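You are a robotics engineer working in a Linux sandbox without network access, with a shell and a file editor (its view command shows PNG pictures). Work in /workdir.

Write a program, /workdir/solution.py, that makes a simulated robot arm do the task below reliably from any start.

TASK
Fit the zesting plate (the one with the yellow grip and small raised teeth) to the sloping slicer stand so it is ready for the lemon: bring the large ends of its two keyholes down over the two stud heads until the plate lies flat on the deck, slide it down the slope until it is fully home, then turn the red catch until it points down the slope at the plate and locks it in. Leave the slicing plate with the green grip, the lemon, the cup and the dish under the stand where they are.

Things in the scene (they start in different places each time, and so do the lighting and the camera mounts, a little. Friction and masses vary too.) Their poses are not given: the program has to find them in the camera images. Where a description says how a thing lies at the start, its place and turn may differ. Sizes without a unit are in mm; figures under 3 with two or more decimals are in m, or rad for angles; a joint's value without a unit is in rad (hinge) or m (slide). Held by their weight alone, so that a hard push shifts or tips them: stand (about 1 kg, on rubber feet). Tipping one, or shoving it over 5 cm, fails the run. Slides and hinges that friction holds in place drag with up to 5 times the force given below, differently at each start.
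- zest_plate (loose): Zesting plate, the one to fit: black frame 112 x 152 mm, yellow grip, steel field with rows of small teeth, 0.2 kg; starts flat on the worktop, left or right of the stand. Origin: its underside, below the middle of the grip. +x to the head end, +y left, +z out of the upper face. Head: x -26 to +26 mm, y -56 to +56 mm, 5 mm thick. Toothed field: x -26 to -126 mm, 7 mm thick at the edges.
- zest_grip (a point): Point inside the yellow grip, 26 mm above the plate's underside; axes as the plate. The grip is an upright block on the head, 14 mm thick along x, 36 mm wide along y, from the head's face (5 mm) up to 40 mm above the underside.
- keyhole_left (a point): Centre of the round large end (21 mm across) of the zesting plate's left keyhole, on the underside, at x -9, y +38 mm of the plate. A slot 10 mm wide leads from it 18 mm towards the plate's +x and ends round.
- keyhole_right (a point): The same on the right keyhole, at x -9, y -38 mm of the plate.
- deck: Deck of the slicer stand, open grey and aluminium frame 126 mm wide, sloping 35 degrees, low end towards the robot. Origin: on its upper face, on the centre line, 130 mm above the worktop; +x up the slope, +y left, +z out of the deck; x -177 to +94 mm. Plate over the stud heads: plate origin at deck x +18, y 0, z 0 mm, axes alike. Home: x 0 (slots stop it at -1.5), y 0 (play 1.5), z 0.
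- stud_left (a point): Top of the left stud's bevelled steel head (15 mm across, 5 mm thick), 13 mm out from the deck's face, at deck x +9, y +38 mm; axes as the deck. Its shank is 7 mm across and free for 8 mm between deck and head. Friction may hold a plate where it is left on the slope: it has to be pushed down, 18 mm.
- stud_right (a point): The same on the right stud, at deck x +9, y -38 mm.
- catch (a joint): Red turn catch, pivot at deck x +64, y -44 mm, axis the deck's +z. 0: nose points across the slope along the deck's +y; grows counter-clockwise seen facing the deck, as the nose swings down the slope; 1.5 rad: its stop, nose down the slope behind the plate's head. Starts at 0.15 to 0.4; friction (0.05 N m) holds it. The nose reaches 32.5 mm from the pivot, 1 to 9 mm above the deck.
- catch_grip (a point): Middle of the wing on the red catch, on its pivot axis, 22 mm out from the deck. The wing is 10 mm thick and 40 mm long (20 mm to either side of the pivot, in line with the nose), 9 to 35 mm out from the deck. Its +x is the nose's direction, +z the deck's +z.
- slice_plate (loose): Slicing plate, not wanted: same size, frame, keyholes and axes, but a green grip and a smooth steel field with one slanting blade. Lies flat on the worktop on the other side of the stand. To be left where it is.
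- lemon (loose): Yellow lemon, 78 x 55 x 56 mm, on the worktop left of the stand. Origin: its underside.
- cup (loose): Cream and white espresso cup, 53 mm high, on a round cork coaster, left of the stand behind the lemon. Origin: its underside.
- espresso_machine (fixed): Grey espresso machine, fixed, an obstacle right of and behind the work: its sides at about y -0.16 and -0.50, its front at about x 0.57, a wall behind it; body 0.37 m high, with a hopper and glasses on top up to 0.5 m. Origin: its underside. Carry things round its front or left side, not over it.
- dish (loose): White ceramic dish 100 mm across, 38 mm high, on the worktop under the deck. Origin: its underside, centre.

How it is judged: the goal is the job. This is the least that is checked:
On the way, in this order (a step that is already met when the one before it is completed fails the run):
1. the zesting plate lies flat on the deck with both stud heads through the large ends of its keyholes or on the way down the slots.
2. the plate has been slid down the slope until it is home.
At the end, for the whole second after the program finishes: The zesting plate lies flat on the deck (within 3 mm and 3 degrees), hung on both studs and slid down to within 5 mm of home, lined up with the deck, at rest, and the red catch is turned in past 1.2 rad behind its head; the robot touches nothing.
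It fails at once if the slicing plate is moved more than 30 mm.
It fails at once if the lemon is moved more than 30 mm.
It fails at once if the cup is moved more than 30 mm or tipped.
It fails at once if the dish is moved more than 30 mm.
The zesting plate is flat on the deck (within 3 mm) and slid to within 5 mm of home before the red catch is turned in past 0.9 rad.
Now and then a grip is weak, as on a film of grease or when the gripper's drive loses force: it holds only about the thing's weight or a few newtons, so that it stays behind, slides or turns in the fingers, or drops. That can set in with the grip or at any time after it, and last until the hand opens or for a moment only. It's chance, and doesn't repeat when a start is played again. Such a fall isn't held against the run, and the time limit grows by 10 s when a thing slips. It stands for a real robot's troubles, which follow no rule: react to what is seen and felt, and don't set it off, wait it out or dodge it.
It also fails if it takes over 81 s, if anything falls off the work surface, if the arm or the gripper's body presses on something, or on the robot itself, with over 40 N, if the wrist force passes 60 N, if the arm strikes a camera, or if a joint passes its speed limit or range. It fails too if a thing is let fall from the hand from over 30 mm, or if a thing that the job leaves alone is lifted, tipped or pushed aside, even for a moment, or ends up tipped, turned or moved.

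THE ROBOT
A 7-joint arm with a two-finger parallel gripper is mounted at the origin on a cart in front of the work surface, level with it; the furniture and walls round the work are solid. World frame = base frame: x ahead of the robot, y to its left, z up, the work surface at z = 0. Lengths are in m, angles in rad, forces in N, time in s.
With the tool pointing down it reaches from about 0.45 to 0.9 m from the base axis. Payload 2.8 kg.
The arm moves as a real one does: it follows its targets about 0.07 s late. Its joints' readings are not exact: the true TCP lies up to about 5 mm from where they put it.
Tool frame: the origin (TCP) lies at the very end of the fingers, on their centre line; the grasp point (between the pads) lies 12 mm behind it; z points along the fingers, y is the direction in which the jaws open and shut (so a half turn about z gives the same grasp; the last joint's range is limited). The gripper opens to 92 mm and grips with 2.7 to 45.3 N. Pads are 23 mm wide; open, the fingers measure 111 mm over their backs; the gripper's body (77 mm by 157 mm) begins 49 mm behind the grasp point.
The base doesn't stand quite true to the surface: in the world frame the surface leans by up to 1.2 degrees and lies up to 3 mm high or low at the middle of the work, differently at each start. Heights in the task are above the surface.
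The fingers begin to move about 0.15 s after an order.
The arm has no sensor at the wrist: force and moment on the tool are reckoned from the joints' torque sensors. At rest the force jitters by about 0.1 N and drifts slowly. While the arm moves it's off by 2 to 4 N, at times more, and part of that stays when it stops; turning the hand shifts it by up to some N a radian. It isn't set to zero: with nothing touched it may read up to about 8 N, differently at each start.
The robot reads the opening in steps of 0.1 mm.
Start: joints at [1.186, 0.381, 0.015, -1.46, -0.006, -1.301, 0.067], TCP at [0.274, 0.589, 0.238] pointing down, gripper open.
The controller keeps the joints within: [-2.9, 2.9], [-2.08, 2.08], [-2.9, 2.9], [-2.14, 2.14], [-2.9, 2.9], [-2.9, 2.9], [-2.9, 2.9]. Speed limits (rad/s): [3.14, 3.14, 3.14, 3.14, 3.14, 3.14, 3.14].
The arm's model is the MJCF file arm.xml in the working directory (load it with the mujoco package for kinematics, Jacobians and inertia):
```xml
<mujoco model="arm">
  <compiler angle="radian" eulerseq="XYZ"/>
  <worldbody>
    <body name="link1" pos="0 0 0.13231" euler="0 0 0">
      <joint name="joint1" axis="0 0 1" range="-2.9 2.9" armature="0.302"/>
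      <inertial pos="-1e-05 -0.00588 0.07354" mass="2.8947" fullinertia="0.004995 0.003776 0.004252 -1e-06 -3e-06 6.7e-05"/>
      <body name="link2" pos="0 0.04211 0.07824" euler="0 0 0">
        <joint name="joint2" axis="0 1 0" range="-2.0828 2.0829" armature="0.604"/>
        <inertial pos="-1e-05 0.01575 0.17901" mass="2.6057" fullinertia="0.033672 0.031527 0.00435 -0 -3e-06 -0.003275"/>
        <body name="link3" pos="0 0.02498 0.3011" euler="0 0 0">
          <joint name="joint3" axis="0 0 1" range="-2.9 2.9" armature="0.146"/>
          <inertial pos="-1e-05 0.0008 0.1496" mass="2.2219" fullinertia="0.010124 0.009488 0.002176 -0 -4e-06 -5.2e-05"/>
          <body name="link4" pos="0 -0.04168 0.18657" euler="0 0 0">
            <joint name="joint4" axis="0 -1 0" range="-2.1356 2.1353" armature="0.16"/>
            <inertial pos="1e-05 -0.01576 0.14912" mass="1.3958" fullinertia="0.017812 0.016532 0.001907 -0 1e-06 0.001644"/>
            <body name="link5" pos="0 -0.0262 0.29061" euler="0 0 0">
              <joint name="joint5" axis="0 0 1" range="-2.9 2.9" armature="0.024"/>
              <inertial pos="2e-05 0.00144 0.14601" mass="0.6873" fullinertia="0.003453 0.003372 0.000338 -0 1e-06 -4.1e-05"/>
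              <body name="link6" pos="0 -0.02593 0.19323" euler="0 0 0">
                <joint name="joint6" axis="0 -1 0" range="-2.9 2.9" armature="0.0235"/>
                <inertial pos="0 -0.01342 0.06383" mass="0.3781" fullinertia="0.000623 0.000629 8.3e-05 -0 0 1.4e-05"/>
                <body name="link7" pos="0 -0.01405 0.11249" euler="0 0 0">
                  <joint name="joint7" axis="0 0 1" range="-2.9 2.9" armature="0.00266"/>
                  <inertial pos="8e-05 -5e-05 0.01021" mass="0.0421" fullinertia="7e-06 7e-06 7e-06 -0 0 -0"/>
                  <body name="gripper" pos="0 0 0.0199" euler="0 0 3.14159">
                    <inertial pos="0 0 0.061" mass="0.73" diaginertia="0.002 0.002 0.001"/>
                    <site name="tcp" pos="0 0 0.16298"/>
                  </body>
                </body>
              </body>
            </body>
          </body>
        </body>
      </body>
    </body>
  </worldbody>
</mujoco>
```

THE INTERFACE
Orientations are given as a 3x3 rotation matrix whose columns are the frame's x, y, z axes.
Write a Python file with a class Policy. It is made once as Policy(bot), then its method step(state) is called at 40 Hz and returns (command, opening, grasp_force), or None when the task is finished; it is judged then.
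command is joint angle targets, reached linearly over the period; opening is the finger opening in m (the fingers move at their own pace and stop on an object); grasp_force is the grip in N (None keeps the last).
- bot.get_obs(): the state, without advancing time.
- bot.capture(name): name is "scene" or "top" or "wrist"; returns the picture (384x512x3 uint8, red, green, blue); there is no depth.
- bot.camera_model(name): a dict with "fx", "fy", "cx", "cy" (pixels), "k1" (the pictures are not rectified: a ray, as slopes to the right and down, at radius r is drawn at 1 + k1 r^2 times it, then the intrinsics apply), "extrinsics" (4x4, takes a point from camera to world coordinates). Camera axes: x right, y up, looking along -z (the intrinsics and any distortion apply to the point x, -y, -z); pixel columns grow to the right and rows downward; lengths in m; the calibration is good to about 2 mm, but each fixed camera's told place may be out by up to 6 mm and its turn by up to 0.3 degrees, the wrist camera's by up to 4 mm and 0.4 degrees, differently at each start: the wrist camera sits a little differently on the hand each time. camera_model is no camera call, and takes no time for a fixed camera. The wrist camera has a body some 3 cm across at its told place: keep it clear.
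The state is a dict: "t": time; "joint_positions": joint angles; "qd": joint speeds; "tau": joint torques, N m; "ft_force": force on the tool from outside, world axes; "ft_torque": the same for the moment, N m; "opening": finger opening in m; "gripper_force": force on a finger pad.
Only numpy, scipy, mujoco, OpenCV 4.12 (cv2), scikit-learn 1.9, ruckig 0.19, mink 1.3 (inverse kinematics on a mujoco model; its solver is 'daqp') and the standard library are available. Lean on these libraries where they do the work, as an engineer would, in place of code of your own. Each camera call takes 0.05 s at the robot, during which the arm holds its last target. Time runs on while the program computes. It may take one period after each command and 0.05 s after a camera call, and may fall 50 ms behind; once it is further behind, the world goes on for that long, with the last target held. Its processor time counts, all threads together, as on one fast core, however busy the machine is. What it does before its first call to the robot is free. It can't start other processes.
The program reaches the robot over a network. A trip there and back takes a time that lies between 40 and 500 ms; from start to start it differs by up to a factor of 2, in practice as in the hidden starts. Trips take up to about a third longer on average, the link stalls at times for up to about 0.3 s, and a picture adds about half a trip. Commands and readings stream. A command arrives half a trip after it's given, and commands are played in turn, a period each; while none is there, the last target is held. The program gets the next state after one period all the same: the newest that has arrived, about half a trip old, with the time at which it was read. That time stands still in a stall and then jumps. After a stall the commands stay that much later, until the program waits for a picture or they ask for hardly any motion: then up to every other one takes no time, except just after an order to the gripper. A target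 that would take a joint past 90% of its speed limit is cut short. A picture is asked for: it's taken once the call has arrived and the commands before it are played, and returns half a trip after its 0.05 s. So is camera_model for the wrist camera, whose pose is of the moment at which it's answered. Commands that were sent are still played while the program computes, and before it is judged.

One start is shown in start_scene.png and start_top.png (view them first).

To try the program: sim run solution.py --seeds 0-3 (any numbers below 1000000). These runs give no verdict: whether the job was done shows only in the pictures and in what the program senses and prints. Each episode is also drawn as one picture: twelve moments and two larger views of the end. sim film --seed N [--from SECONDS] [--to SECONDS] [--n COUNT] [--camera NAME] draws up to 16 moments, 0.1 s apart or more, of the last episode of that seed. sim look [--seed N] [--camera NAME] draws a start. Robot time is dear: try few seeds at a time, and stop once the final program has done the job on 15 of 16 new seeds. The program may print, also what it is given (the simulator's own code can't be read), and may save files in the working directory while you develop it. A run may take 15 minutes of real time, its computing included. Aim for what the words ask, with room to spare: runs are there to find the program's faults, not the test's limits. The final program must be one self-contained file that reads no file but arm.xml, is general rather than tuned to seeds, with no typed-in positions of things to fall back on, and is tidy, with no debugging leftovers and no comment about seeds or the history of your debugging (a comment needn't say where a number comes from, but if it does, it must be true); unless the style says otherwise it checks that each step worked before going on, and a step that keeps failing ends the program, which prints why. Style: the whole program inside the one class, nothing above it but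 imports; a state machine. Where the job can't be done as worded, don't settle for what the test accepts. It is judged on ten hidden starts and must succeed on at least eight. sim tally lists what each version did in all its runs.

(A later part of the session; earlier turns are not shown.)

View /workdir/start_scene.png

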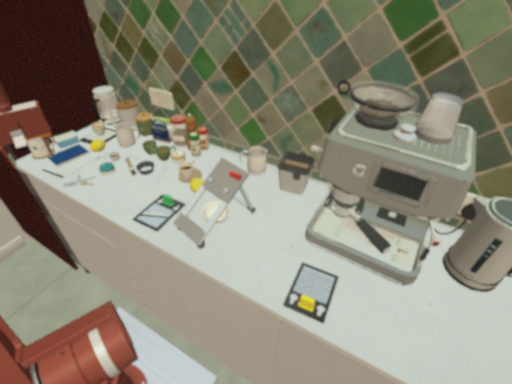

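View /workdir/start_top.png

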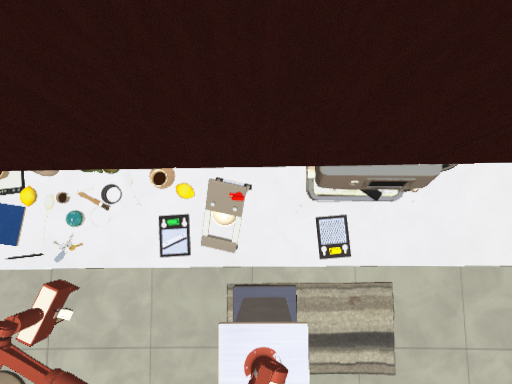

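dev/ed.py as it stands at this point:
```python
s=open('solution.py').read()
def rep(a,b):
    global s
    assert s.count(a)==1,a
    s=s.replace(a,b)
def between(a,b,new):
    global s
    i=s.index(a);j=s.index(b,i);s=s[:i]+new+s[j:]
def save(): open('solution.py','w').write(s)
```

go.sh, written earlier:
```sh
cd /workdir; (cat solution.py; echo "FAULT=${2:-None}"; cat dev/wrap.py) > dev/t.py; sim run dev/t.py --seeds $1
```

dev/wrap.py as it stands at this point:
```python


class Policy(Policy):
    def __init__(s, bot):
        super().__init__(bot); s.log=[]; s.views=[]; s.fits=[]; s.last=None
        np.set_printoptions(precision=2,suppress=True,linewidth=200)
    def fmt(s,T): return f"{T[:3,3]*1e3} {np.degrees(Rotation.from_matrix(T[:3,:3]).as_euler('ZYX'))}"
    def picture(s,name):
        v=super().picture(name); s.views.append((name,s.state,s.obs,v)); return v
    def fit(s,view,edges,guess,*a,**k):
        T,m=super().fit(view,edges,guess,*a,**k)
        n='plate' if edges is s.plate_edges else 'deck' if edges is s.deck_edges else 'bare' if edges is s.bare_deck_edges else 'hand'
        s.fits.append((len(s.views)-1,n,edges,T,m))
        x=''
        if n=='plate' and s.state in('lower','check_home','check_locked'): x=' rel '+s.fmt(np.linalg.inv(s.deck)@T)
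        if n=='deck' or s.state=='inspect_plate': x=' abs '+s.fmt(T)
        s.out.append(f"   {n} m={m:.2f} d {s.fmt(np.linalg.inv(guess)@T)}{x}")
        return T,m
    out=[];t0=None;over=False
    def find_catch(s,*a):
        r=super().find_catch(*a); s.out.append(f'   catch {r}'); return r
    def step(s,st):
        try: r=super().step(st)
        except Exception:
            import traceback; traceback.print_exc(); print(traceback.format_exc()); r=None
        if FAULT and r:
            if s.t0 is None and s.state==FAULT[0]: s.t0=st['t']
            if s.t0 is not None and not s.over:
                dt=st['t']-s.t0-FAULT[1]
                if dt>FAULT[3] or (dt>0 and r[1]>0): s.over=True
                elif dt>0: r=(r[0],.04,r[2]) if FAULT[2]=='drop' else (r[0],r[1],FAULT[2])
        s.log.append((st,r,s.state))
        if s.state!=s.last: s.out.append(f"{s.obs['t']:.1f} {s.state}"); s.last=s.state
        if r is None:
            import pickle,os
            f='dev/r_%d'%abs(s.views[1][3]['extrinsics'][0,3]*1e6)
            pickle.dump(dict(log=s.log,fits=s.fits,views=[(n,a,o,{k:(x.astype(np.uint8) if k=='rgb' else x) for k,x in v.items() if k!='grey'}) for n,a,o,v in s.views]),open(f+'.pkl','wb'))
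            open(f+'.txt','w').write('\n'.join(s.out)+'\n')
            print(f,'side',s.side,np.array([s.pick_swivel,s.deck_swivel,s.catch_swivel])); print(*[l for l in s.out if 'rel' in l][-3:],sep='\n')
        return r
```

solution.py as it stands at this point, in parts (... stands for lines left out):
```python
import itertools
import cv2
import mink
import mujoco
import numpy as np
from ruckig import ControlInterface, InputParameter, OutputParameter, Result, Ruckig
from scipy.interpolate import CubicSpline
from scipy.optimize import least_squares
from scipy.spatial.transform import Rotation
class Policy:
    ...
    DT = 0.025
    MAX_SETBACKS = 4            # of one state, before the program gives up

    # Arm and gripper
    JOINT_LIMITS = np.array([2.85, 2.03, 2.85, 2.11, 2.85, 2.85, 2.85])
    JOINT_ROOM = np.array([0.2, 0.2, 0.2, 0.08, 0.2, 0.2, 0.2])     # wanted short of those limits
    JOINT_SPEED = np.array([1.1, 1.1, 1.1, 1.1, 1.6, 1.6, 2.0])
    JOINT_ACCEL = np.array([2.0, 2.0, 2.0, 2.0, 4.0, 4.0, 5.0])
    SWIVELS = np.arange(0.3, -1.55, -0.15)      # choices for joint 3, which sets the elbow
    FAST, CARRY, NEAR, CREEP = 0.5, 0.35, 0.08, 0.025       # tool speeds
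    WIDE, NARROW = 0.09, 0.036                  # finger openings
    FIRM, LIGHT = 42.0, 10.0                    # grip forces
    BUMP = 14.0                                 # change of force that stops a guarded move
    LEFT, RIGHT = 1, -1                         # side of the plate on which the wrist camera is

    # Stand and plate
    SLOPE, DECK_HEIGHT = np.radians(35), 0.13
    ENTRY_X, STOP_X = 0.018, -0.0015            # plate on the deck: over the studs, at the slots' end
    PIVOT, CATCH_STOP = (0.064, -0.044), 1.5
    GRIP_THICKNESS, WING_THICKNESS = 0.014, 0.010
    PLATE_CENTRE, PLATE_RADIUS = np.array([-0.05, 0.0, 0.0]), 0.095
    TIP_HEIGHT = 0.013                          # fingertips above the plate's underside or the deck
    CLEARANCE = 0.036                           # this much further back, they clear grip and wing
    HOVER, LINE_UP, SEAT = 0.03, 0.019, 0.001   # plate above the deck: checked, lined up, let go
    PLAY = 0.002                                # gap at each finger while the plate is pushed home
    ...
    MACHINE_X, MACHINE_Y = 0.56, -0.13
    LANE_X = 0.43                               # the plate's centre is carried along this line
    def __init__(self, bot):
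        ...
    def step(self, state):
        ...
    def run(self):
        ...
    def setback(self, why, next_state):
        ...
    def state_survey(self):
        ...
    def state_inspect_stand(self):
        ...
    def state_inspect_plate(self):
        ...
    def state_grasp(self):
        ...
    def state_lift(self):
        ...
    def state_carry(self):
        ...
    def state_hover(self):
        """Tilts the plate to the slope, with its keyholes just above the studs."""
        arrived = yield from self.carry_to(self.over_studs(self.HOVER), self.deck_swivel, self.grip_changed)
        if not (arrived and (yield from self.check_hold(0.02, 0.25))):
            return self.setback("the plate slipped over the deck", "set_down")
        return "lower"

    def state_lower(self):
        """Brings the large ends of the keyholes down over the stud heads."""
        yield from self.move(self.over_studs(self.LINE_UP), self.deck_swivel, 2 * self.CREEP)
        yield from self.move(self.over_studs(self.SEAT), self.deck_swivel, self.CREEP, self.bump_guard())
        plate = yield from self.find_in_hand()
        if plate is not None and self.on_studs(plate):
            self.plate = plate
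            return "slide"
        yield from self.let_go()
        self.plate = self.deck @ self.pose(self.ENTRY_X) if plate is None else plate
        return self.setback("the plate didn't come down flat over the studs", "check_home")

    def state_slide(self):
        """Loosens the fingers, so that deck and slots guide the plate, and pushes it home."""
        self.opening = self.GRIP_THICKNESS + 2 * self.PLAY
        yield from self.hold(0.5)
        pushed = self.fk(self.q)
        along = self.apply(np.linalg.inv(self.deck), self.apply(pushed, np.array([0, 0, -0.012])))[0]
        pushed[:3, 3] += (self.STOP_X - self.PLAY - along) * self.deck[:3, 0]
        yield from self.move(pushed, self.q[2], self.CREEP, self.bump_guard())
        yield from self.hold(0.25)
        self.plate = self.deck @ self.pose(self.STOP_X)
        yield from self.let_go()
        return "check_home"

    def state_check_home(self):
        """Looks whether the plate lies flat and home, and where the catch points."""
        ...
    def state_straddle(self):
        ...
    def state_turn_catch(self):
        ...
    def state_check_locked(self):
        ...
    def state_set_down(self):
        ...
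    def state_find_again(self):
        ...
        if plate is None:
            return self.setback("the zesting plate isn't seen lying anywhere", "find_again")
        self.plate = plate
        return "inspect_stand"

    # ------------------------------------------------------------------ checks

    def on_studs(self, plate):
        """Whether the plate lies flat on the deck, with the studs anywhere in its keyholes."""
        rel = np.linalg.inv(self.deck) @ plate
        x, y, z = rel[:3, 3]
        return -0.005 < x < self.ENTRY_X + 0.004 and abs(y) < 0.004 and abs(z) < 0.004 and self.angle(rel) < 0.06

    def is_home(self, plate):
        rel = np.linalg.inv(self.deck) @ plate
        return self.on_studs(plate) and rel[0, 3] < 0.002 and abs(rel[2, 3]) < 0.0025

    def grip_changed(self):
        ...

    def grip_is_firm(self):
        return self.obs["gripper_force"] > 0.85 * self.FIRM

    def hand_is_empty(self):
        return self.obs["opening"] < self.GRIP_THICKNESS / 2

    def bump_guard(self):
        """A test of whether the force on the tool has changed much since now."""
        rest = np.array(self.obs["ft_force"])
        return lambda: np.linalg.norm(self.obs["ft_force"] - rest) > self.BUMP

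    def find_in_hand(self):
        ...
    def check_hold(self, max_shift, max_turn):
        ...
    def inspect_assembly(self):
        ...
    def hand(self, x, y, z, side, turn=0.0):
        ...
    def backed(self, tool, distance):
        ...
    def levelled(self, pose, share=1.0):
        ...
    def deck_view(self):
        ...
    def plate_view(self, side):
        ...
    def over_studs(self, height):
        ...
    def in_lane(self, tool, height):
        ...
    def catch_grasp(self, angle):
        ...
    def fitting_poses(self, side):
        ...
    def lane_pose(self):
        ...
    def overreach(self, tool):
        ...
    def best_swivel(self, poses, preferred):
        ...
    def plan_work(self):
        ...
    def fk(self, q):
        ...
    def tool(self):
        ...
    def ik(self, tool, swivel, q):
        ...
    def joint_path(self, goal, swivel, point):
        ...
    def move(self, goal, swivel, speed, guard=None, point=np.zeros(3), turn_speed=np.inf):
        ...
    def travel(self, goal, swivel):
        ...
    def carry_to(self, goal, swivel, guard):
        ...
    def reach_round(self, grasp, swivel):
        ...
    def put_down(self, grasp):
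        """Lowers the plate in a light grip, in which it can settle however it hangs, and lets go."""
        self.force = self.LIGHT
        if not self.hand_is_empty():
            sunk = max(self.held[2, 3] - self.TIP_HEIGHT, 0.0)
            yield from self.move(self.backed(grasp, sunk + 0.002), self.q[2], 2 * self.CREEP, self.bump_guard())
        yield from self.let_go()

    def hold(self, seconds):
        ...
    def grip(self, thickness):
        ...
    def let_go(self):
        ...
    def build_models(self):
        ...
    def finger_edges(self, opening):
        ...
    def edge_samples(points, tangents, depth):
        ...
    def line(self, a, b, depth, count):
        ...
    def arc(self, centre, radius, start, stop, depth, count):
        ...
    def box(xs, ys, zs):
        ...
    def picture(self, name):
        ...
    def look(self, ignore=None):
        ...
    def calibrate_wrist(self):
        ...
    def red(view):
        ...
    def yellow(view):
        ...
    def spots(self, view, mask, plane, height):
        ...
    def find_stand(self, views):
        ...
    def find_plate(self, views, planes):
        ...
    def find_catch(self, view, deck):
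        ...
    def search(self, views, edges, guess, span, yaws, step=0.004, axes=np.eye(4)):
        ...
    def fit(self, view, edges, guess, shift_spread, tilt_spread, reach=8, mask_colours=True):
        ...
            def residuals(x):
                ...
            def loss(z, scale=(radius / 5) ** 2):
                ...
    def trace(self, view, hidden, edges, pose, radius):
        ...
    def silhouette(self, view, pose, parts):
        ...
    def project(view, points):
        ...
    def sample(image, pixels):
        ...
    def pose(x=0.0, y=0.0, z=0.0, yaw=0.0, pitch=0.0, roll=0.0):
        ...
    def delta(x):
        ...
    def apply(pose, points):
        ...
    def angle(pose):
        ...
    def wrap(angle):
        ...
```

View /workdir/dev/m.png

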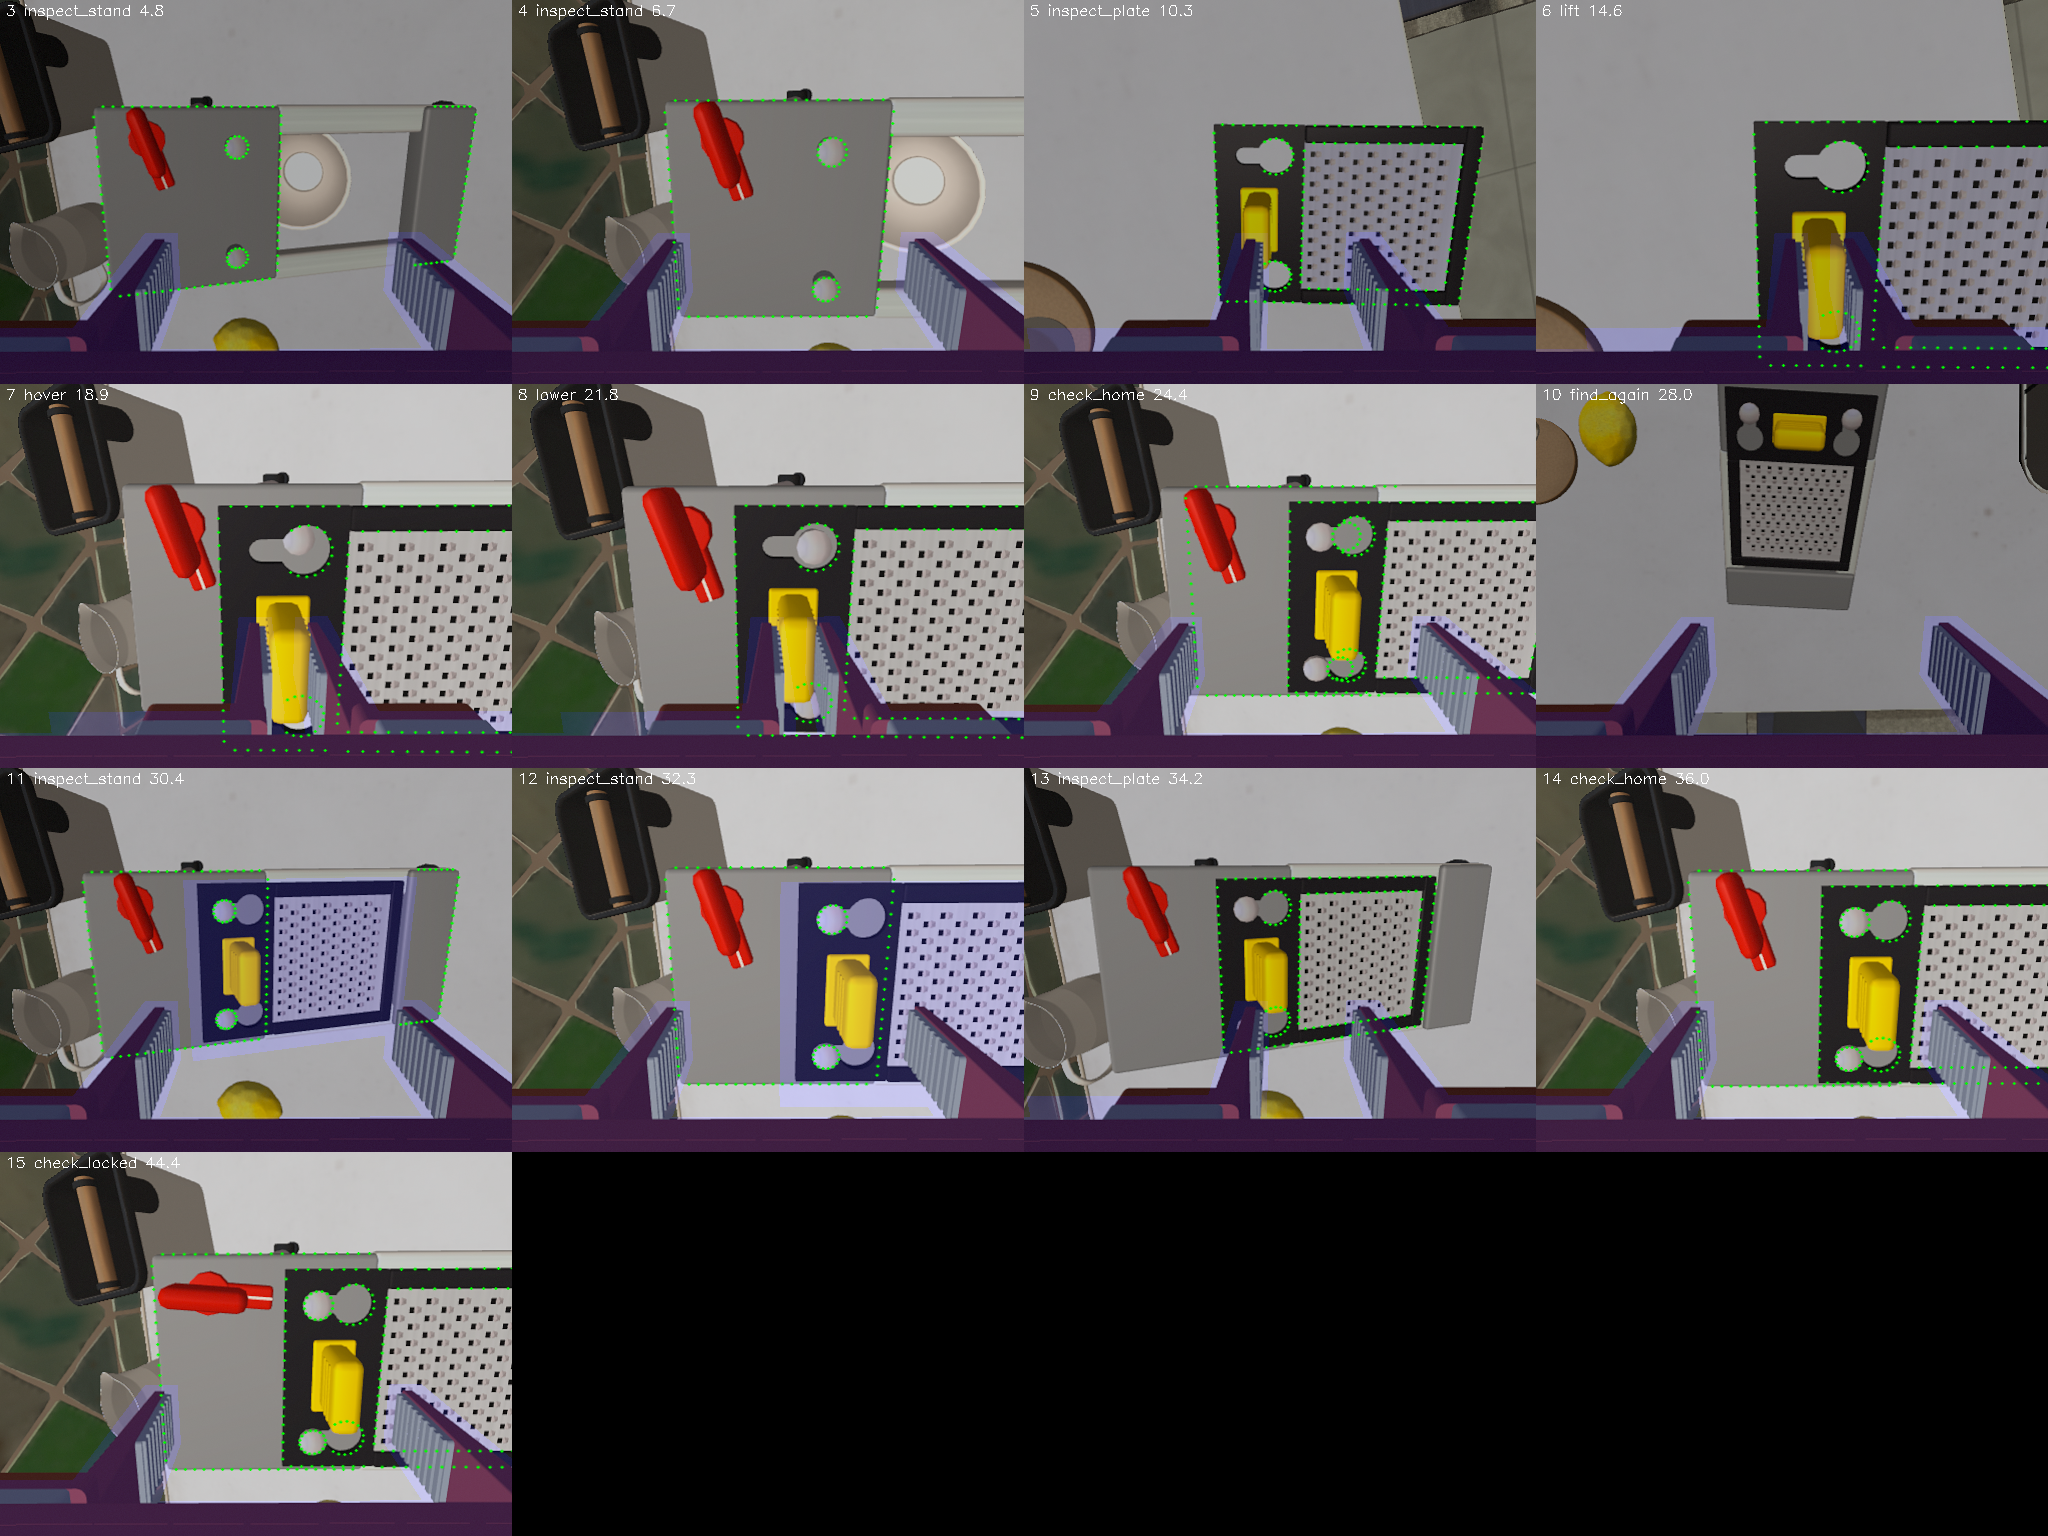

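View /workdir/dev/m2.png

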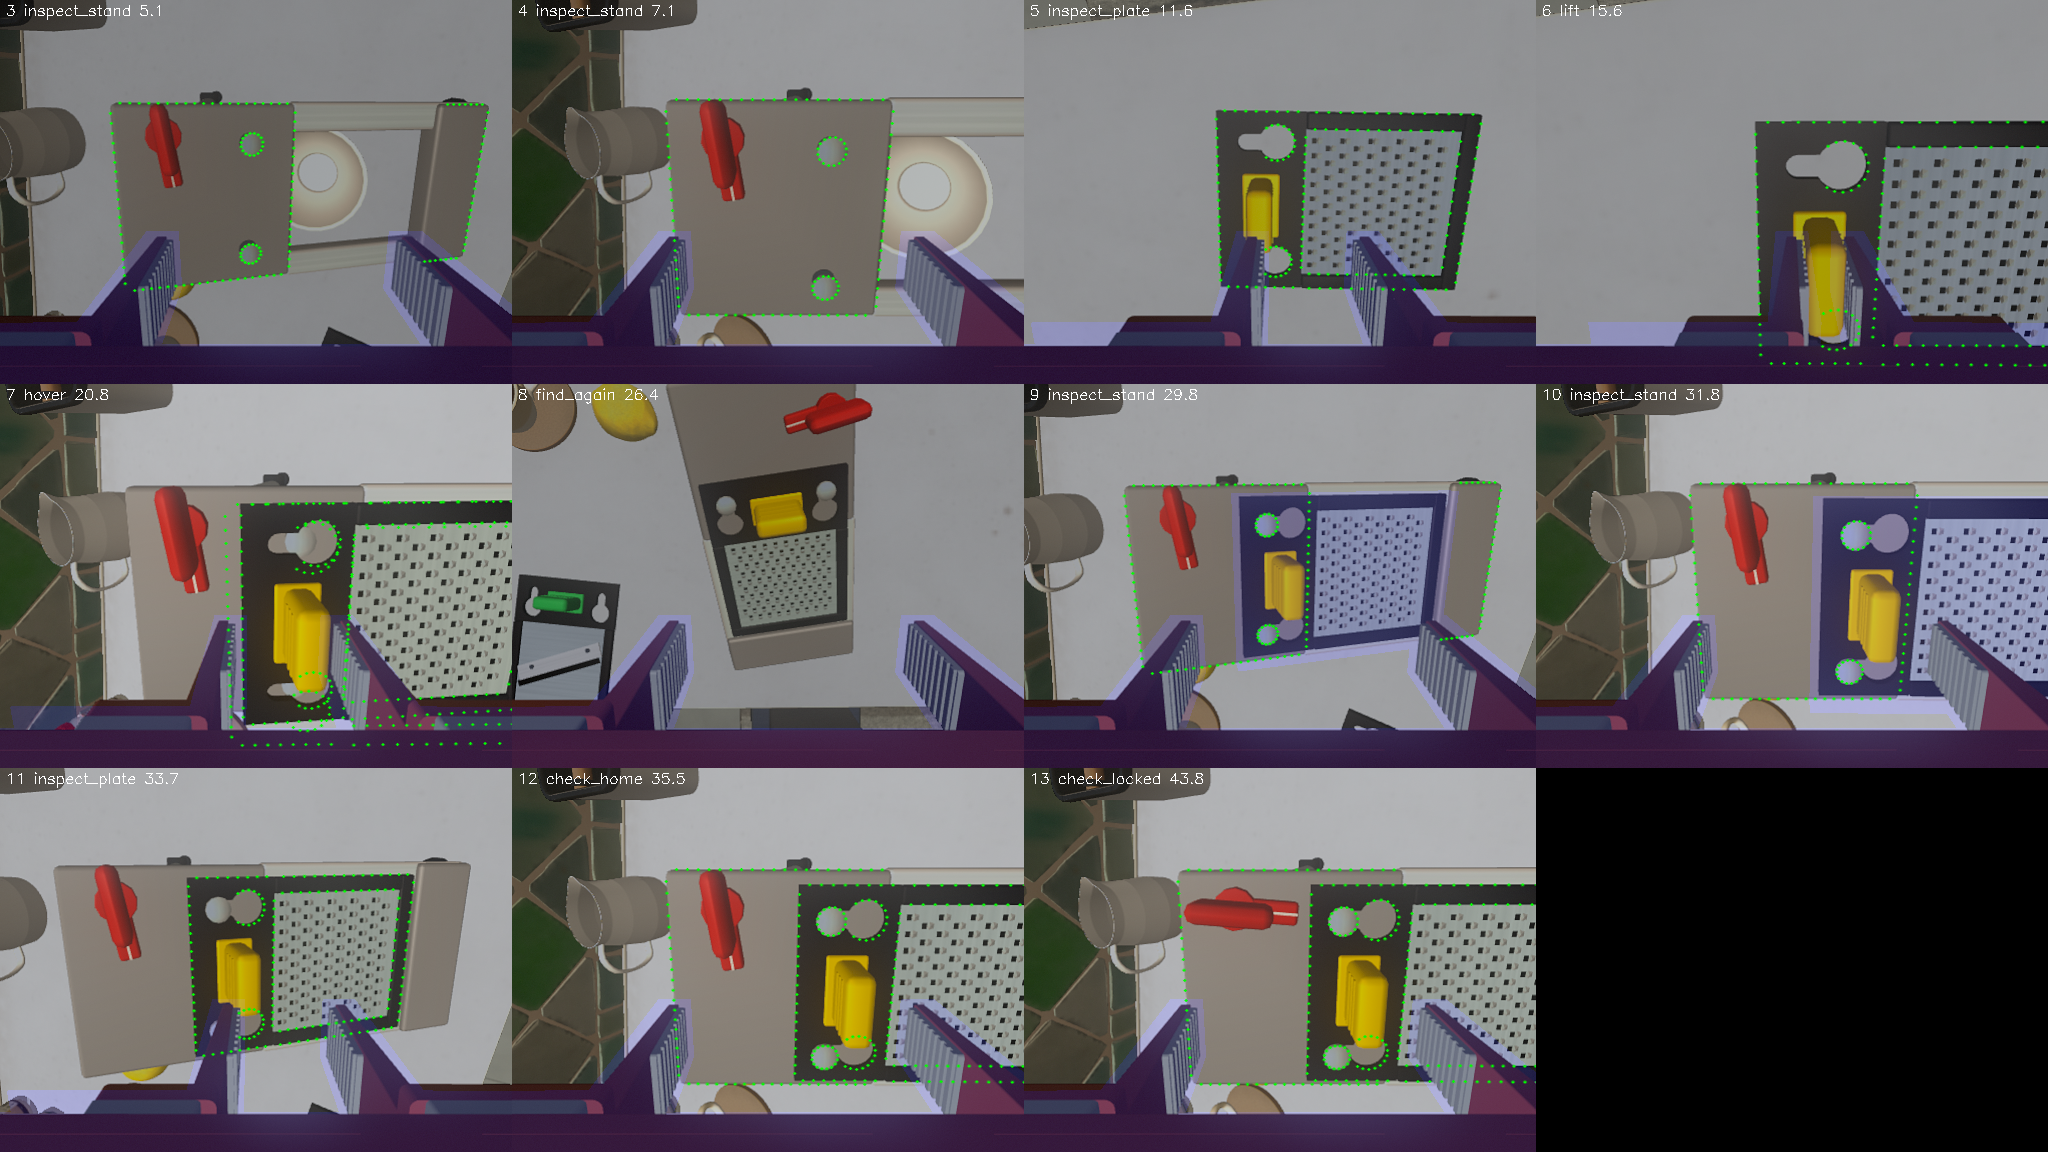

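```bash
cd /workdir; python - <<'E'
import sys;sys.path.insert(0,'dev')
from ed import *
between("    def state_lower","    def state_slide",'''    def state_lower(self):
        """Brings the large ends of the keyholes down over the stud heads."""
        squeeze, bumped = self.obs["gripper_force"], self.bump_guard(self.TOUCH)

        def upset():
            return bumped() or abs(self.obs["gripper_force"] - squeeze) > 0.15 * self.FIRM

        if (yield from self.move(self.over_studs(self.LINE_UP), self.deck_swivel, 2 * self.CREEP, upset)):
            yield from self.move(self.over_studs(self.SEAT), self.deck_swivel, self.CREEP, upset)
        plate = yield from self.find_in_hand()
        if plate is not None and self.on_studs(plate):
            return "slide"
        if plate is not None and not bumped() and not self.grip_changed():
            self.held = np.linalg.inv(self.tool()) @ plate
            return self.setback("the plate is still above the deck", "lower")
        if plate is not None and self.on_deck(plate)[2, 3] > self.LINE_UP:
            return self.setback("the plate slipped over the deck", "set_down")
        yield from self.let_go()
        self.plate = self.deck @ self.pose(self.ENTRY_X)
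        return self.setback("the plate didn't come down flat over the studs", "check_home")

''')
rep('''    BUMP = 14.0                                 # change of force that stops a guarded move''','''    BUMP, TOUCH = 14.0, 8.0                     # changes of force that stop a guarded move''')
rep("def bump_guard(self):","def bump_guard(self, limit=BUMP):")
rep("> self.BUMP","> limit")
rep("0.08, 0.025 ","0.08, 0.02  ")
rep("self.q[2], 2 * self.CREEP, self.bump_guard())","self.q[2], 2.5 * self.CREEP, self.bump_guard())")
rep('''    def on_studs(self, plate):''','''    def on_deck(self, plate):
        """The plate's pose in the deck's frame."""
        return np.linalg.inv(self.deck) @ plate

    def on_studs(self, plate):''')
import ed
ed.s=ed.s.replace("rel = np.linalg.inv(self.deck) @ plate","rel = self.on_deck(plate)")
rep("and abs(z) < 0.004 and","and abs(z) < 0.003 and")
save()
s=open('dev/wrap.py').read()
s=s.replace("    def step(s,st):\n","    def step(s,st):\n        if FAULT and FAULT[0]=='turn_catch': s.STOP_X=-.0015 if s.setbacks.get('check_home') else .009\n")
s=s.replace("if dt>FAULT[3] or (dt>0 and r[1]>0): s.over=True","if dt>FAULT[3] or (dt>0 and r[1]>0): s.over=True\n                elif dt>0 and FAULT[2]=='open': r=(r[0],.03,r[2])")
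open('dev/wrap.py','w').write(s)
E
mv dev/r_* dev/old; sh dev/go.sh 10 "('lower',0.3,'drop',.15)"; sh dev/go.sh 11 "('hover',0.7,'drop',.6)"; sh dev/go.sh 0 "('turn_catch',3.2,'open',9)"
```

```text
seed 10: ran (38.35 s, 0.57 s of it while the program computed)
  peaks (forces smoothed over 0.04 s; joint_speed as a share of its limit): {'wrist_N': 3.05, 'joint_speed': 0.63}
  printed:
    20.1 s, lower: the plate is still above the deck; next: lower
    Plate home, catch at 1.50 rad.
    dev/r_505686 side -1 [-0.75 -1.2  -1.2 ]
       plate m=0.99 d [ 0.02  0.2  -0.99] [ 0.06  0.45 -0.13] rel [17.96  0.21 -0.02] [ 0.06  0.46 -0.12]
       plate m=1.00 d [-3.67  0.52 -0.7 ] [-0.    0.16 -0.17] rel [-1.17  0.52 -0.7 ] [-0.    0.16 -0.17]
       plate m=1.00 d [-4.05  0.19 -0.01] [0.01 0.   0.03] rel [-1.36  0.84 -0.72] [-0.04  0.16 -0.14]
seed 10 drawn, picture: /workdir/pics/film_20_10.png
1 run
seed 11: ran (39.73 s, 0.67 s of it while the program computed)
  peaks (forces smoothed over 0.04 s; joint_speed as a share of its limit): {'wrist_N': 12.85, 'joint_speed': 0.65}
  printed:
    Plate home, catch at 1.51 rad.
    dev/r_462960 side -1 [-0.3 -1.5 -1.5]
       plate m=0.97 d [ 0.74 -0.57 -0.28] [ 0.01  1.5  -0.52] rel [19.17 -0.01  2.11] [ 0.09  1.4  -0.51]
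       plate m=1.00 d [ 1.44  0.8  -1.14] [ 0.09 -0.08  0.03] rel [-0.06  0.8  -1.14] [ 0.09 -0.08  0.03]
       plate m=1.00 d [ 0.15  0.91 -0.08] [0.27 0.15 0.14] rel [-0.95  1.22 -0.61] [0.24 0.07 0.17]
seed 11 drawn, picture: /workdir/pics/film_21_11.png
1 run
seed 0: ran (44.95 s, 0.65 s of it while the program computed)
  peaks (forces smoothed over 0.04 s; joint_speed as a share of its limit): {'wrist_N': 4.79, 'joint_speed': 0.65}
  printed:
    35.6 s, check_locked: the catch is only at 0.84 rad; next: turn_catch
    Plate home, catch at 1.51 rad.
    dev/r_497274 side -1 [-0.3  -0.75 -0.75]
       plate m=1.00 d [ 1.8   0.73 -0.61] [0.04 0.29 0.09] rel [-1.2   0.73 -0.61] [0.04 0.29 0.09]
       plate m=1.00 d [ 0.01 -0.29 -0.05] [-0.03 -0.07 -0.05] rel [-1.11  0.13 -0.76] [0.02 0.23 0.04]
       plate m=1.00 d [ 0.01 -0.02 -0.01] [-0.    0.06  0.02] rel [-1.12  0.41 -0.67] [-0.02  0.29  0.06]
seed 0 drawn, picture: /workdir/pics/film_22_0.png
1 run
```

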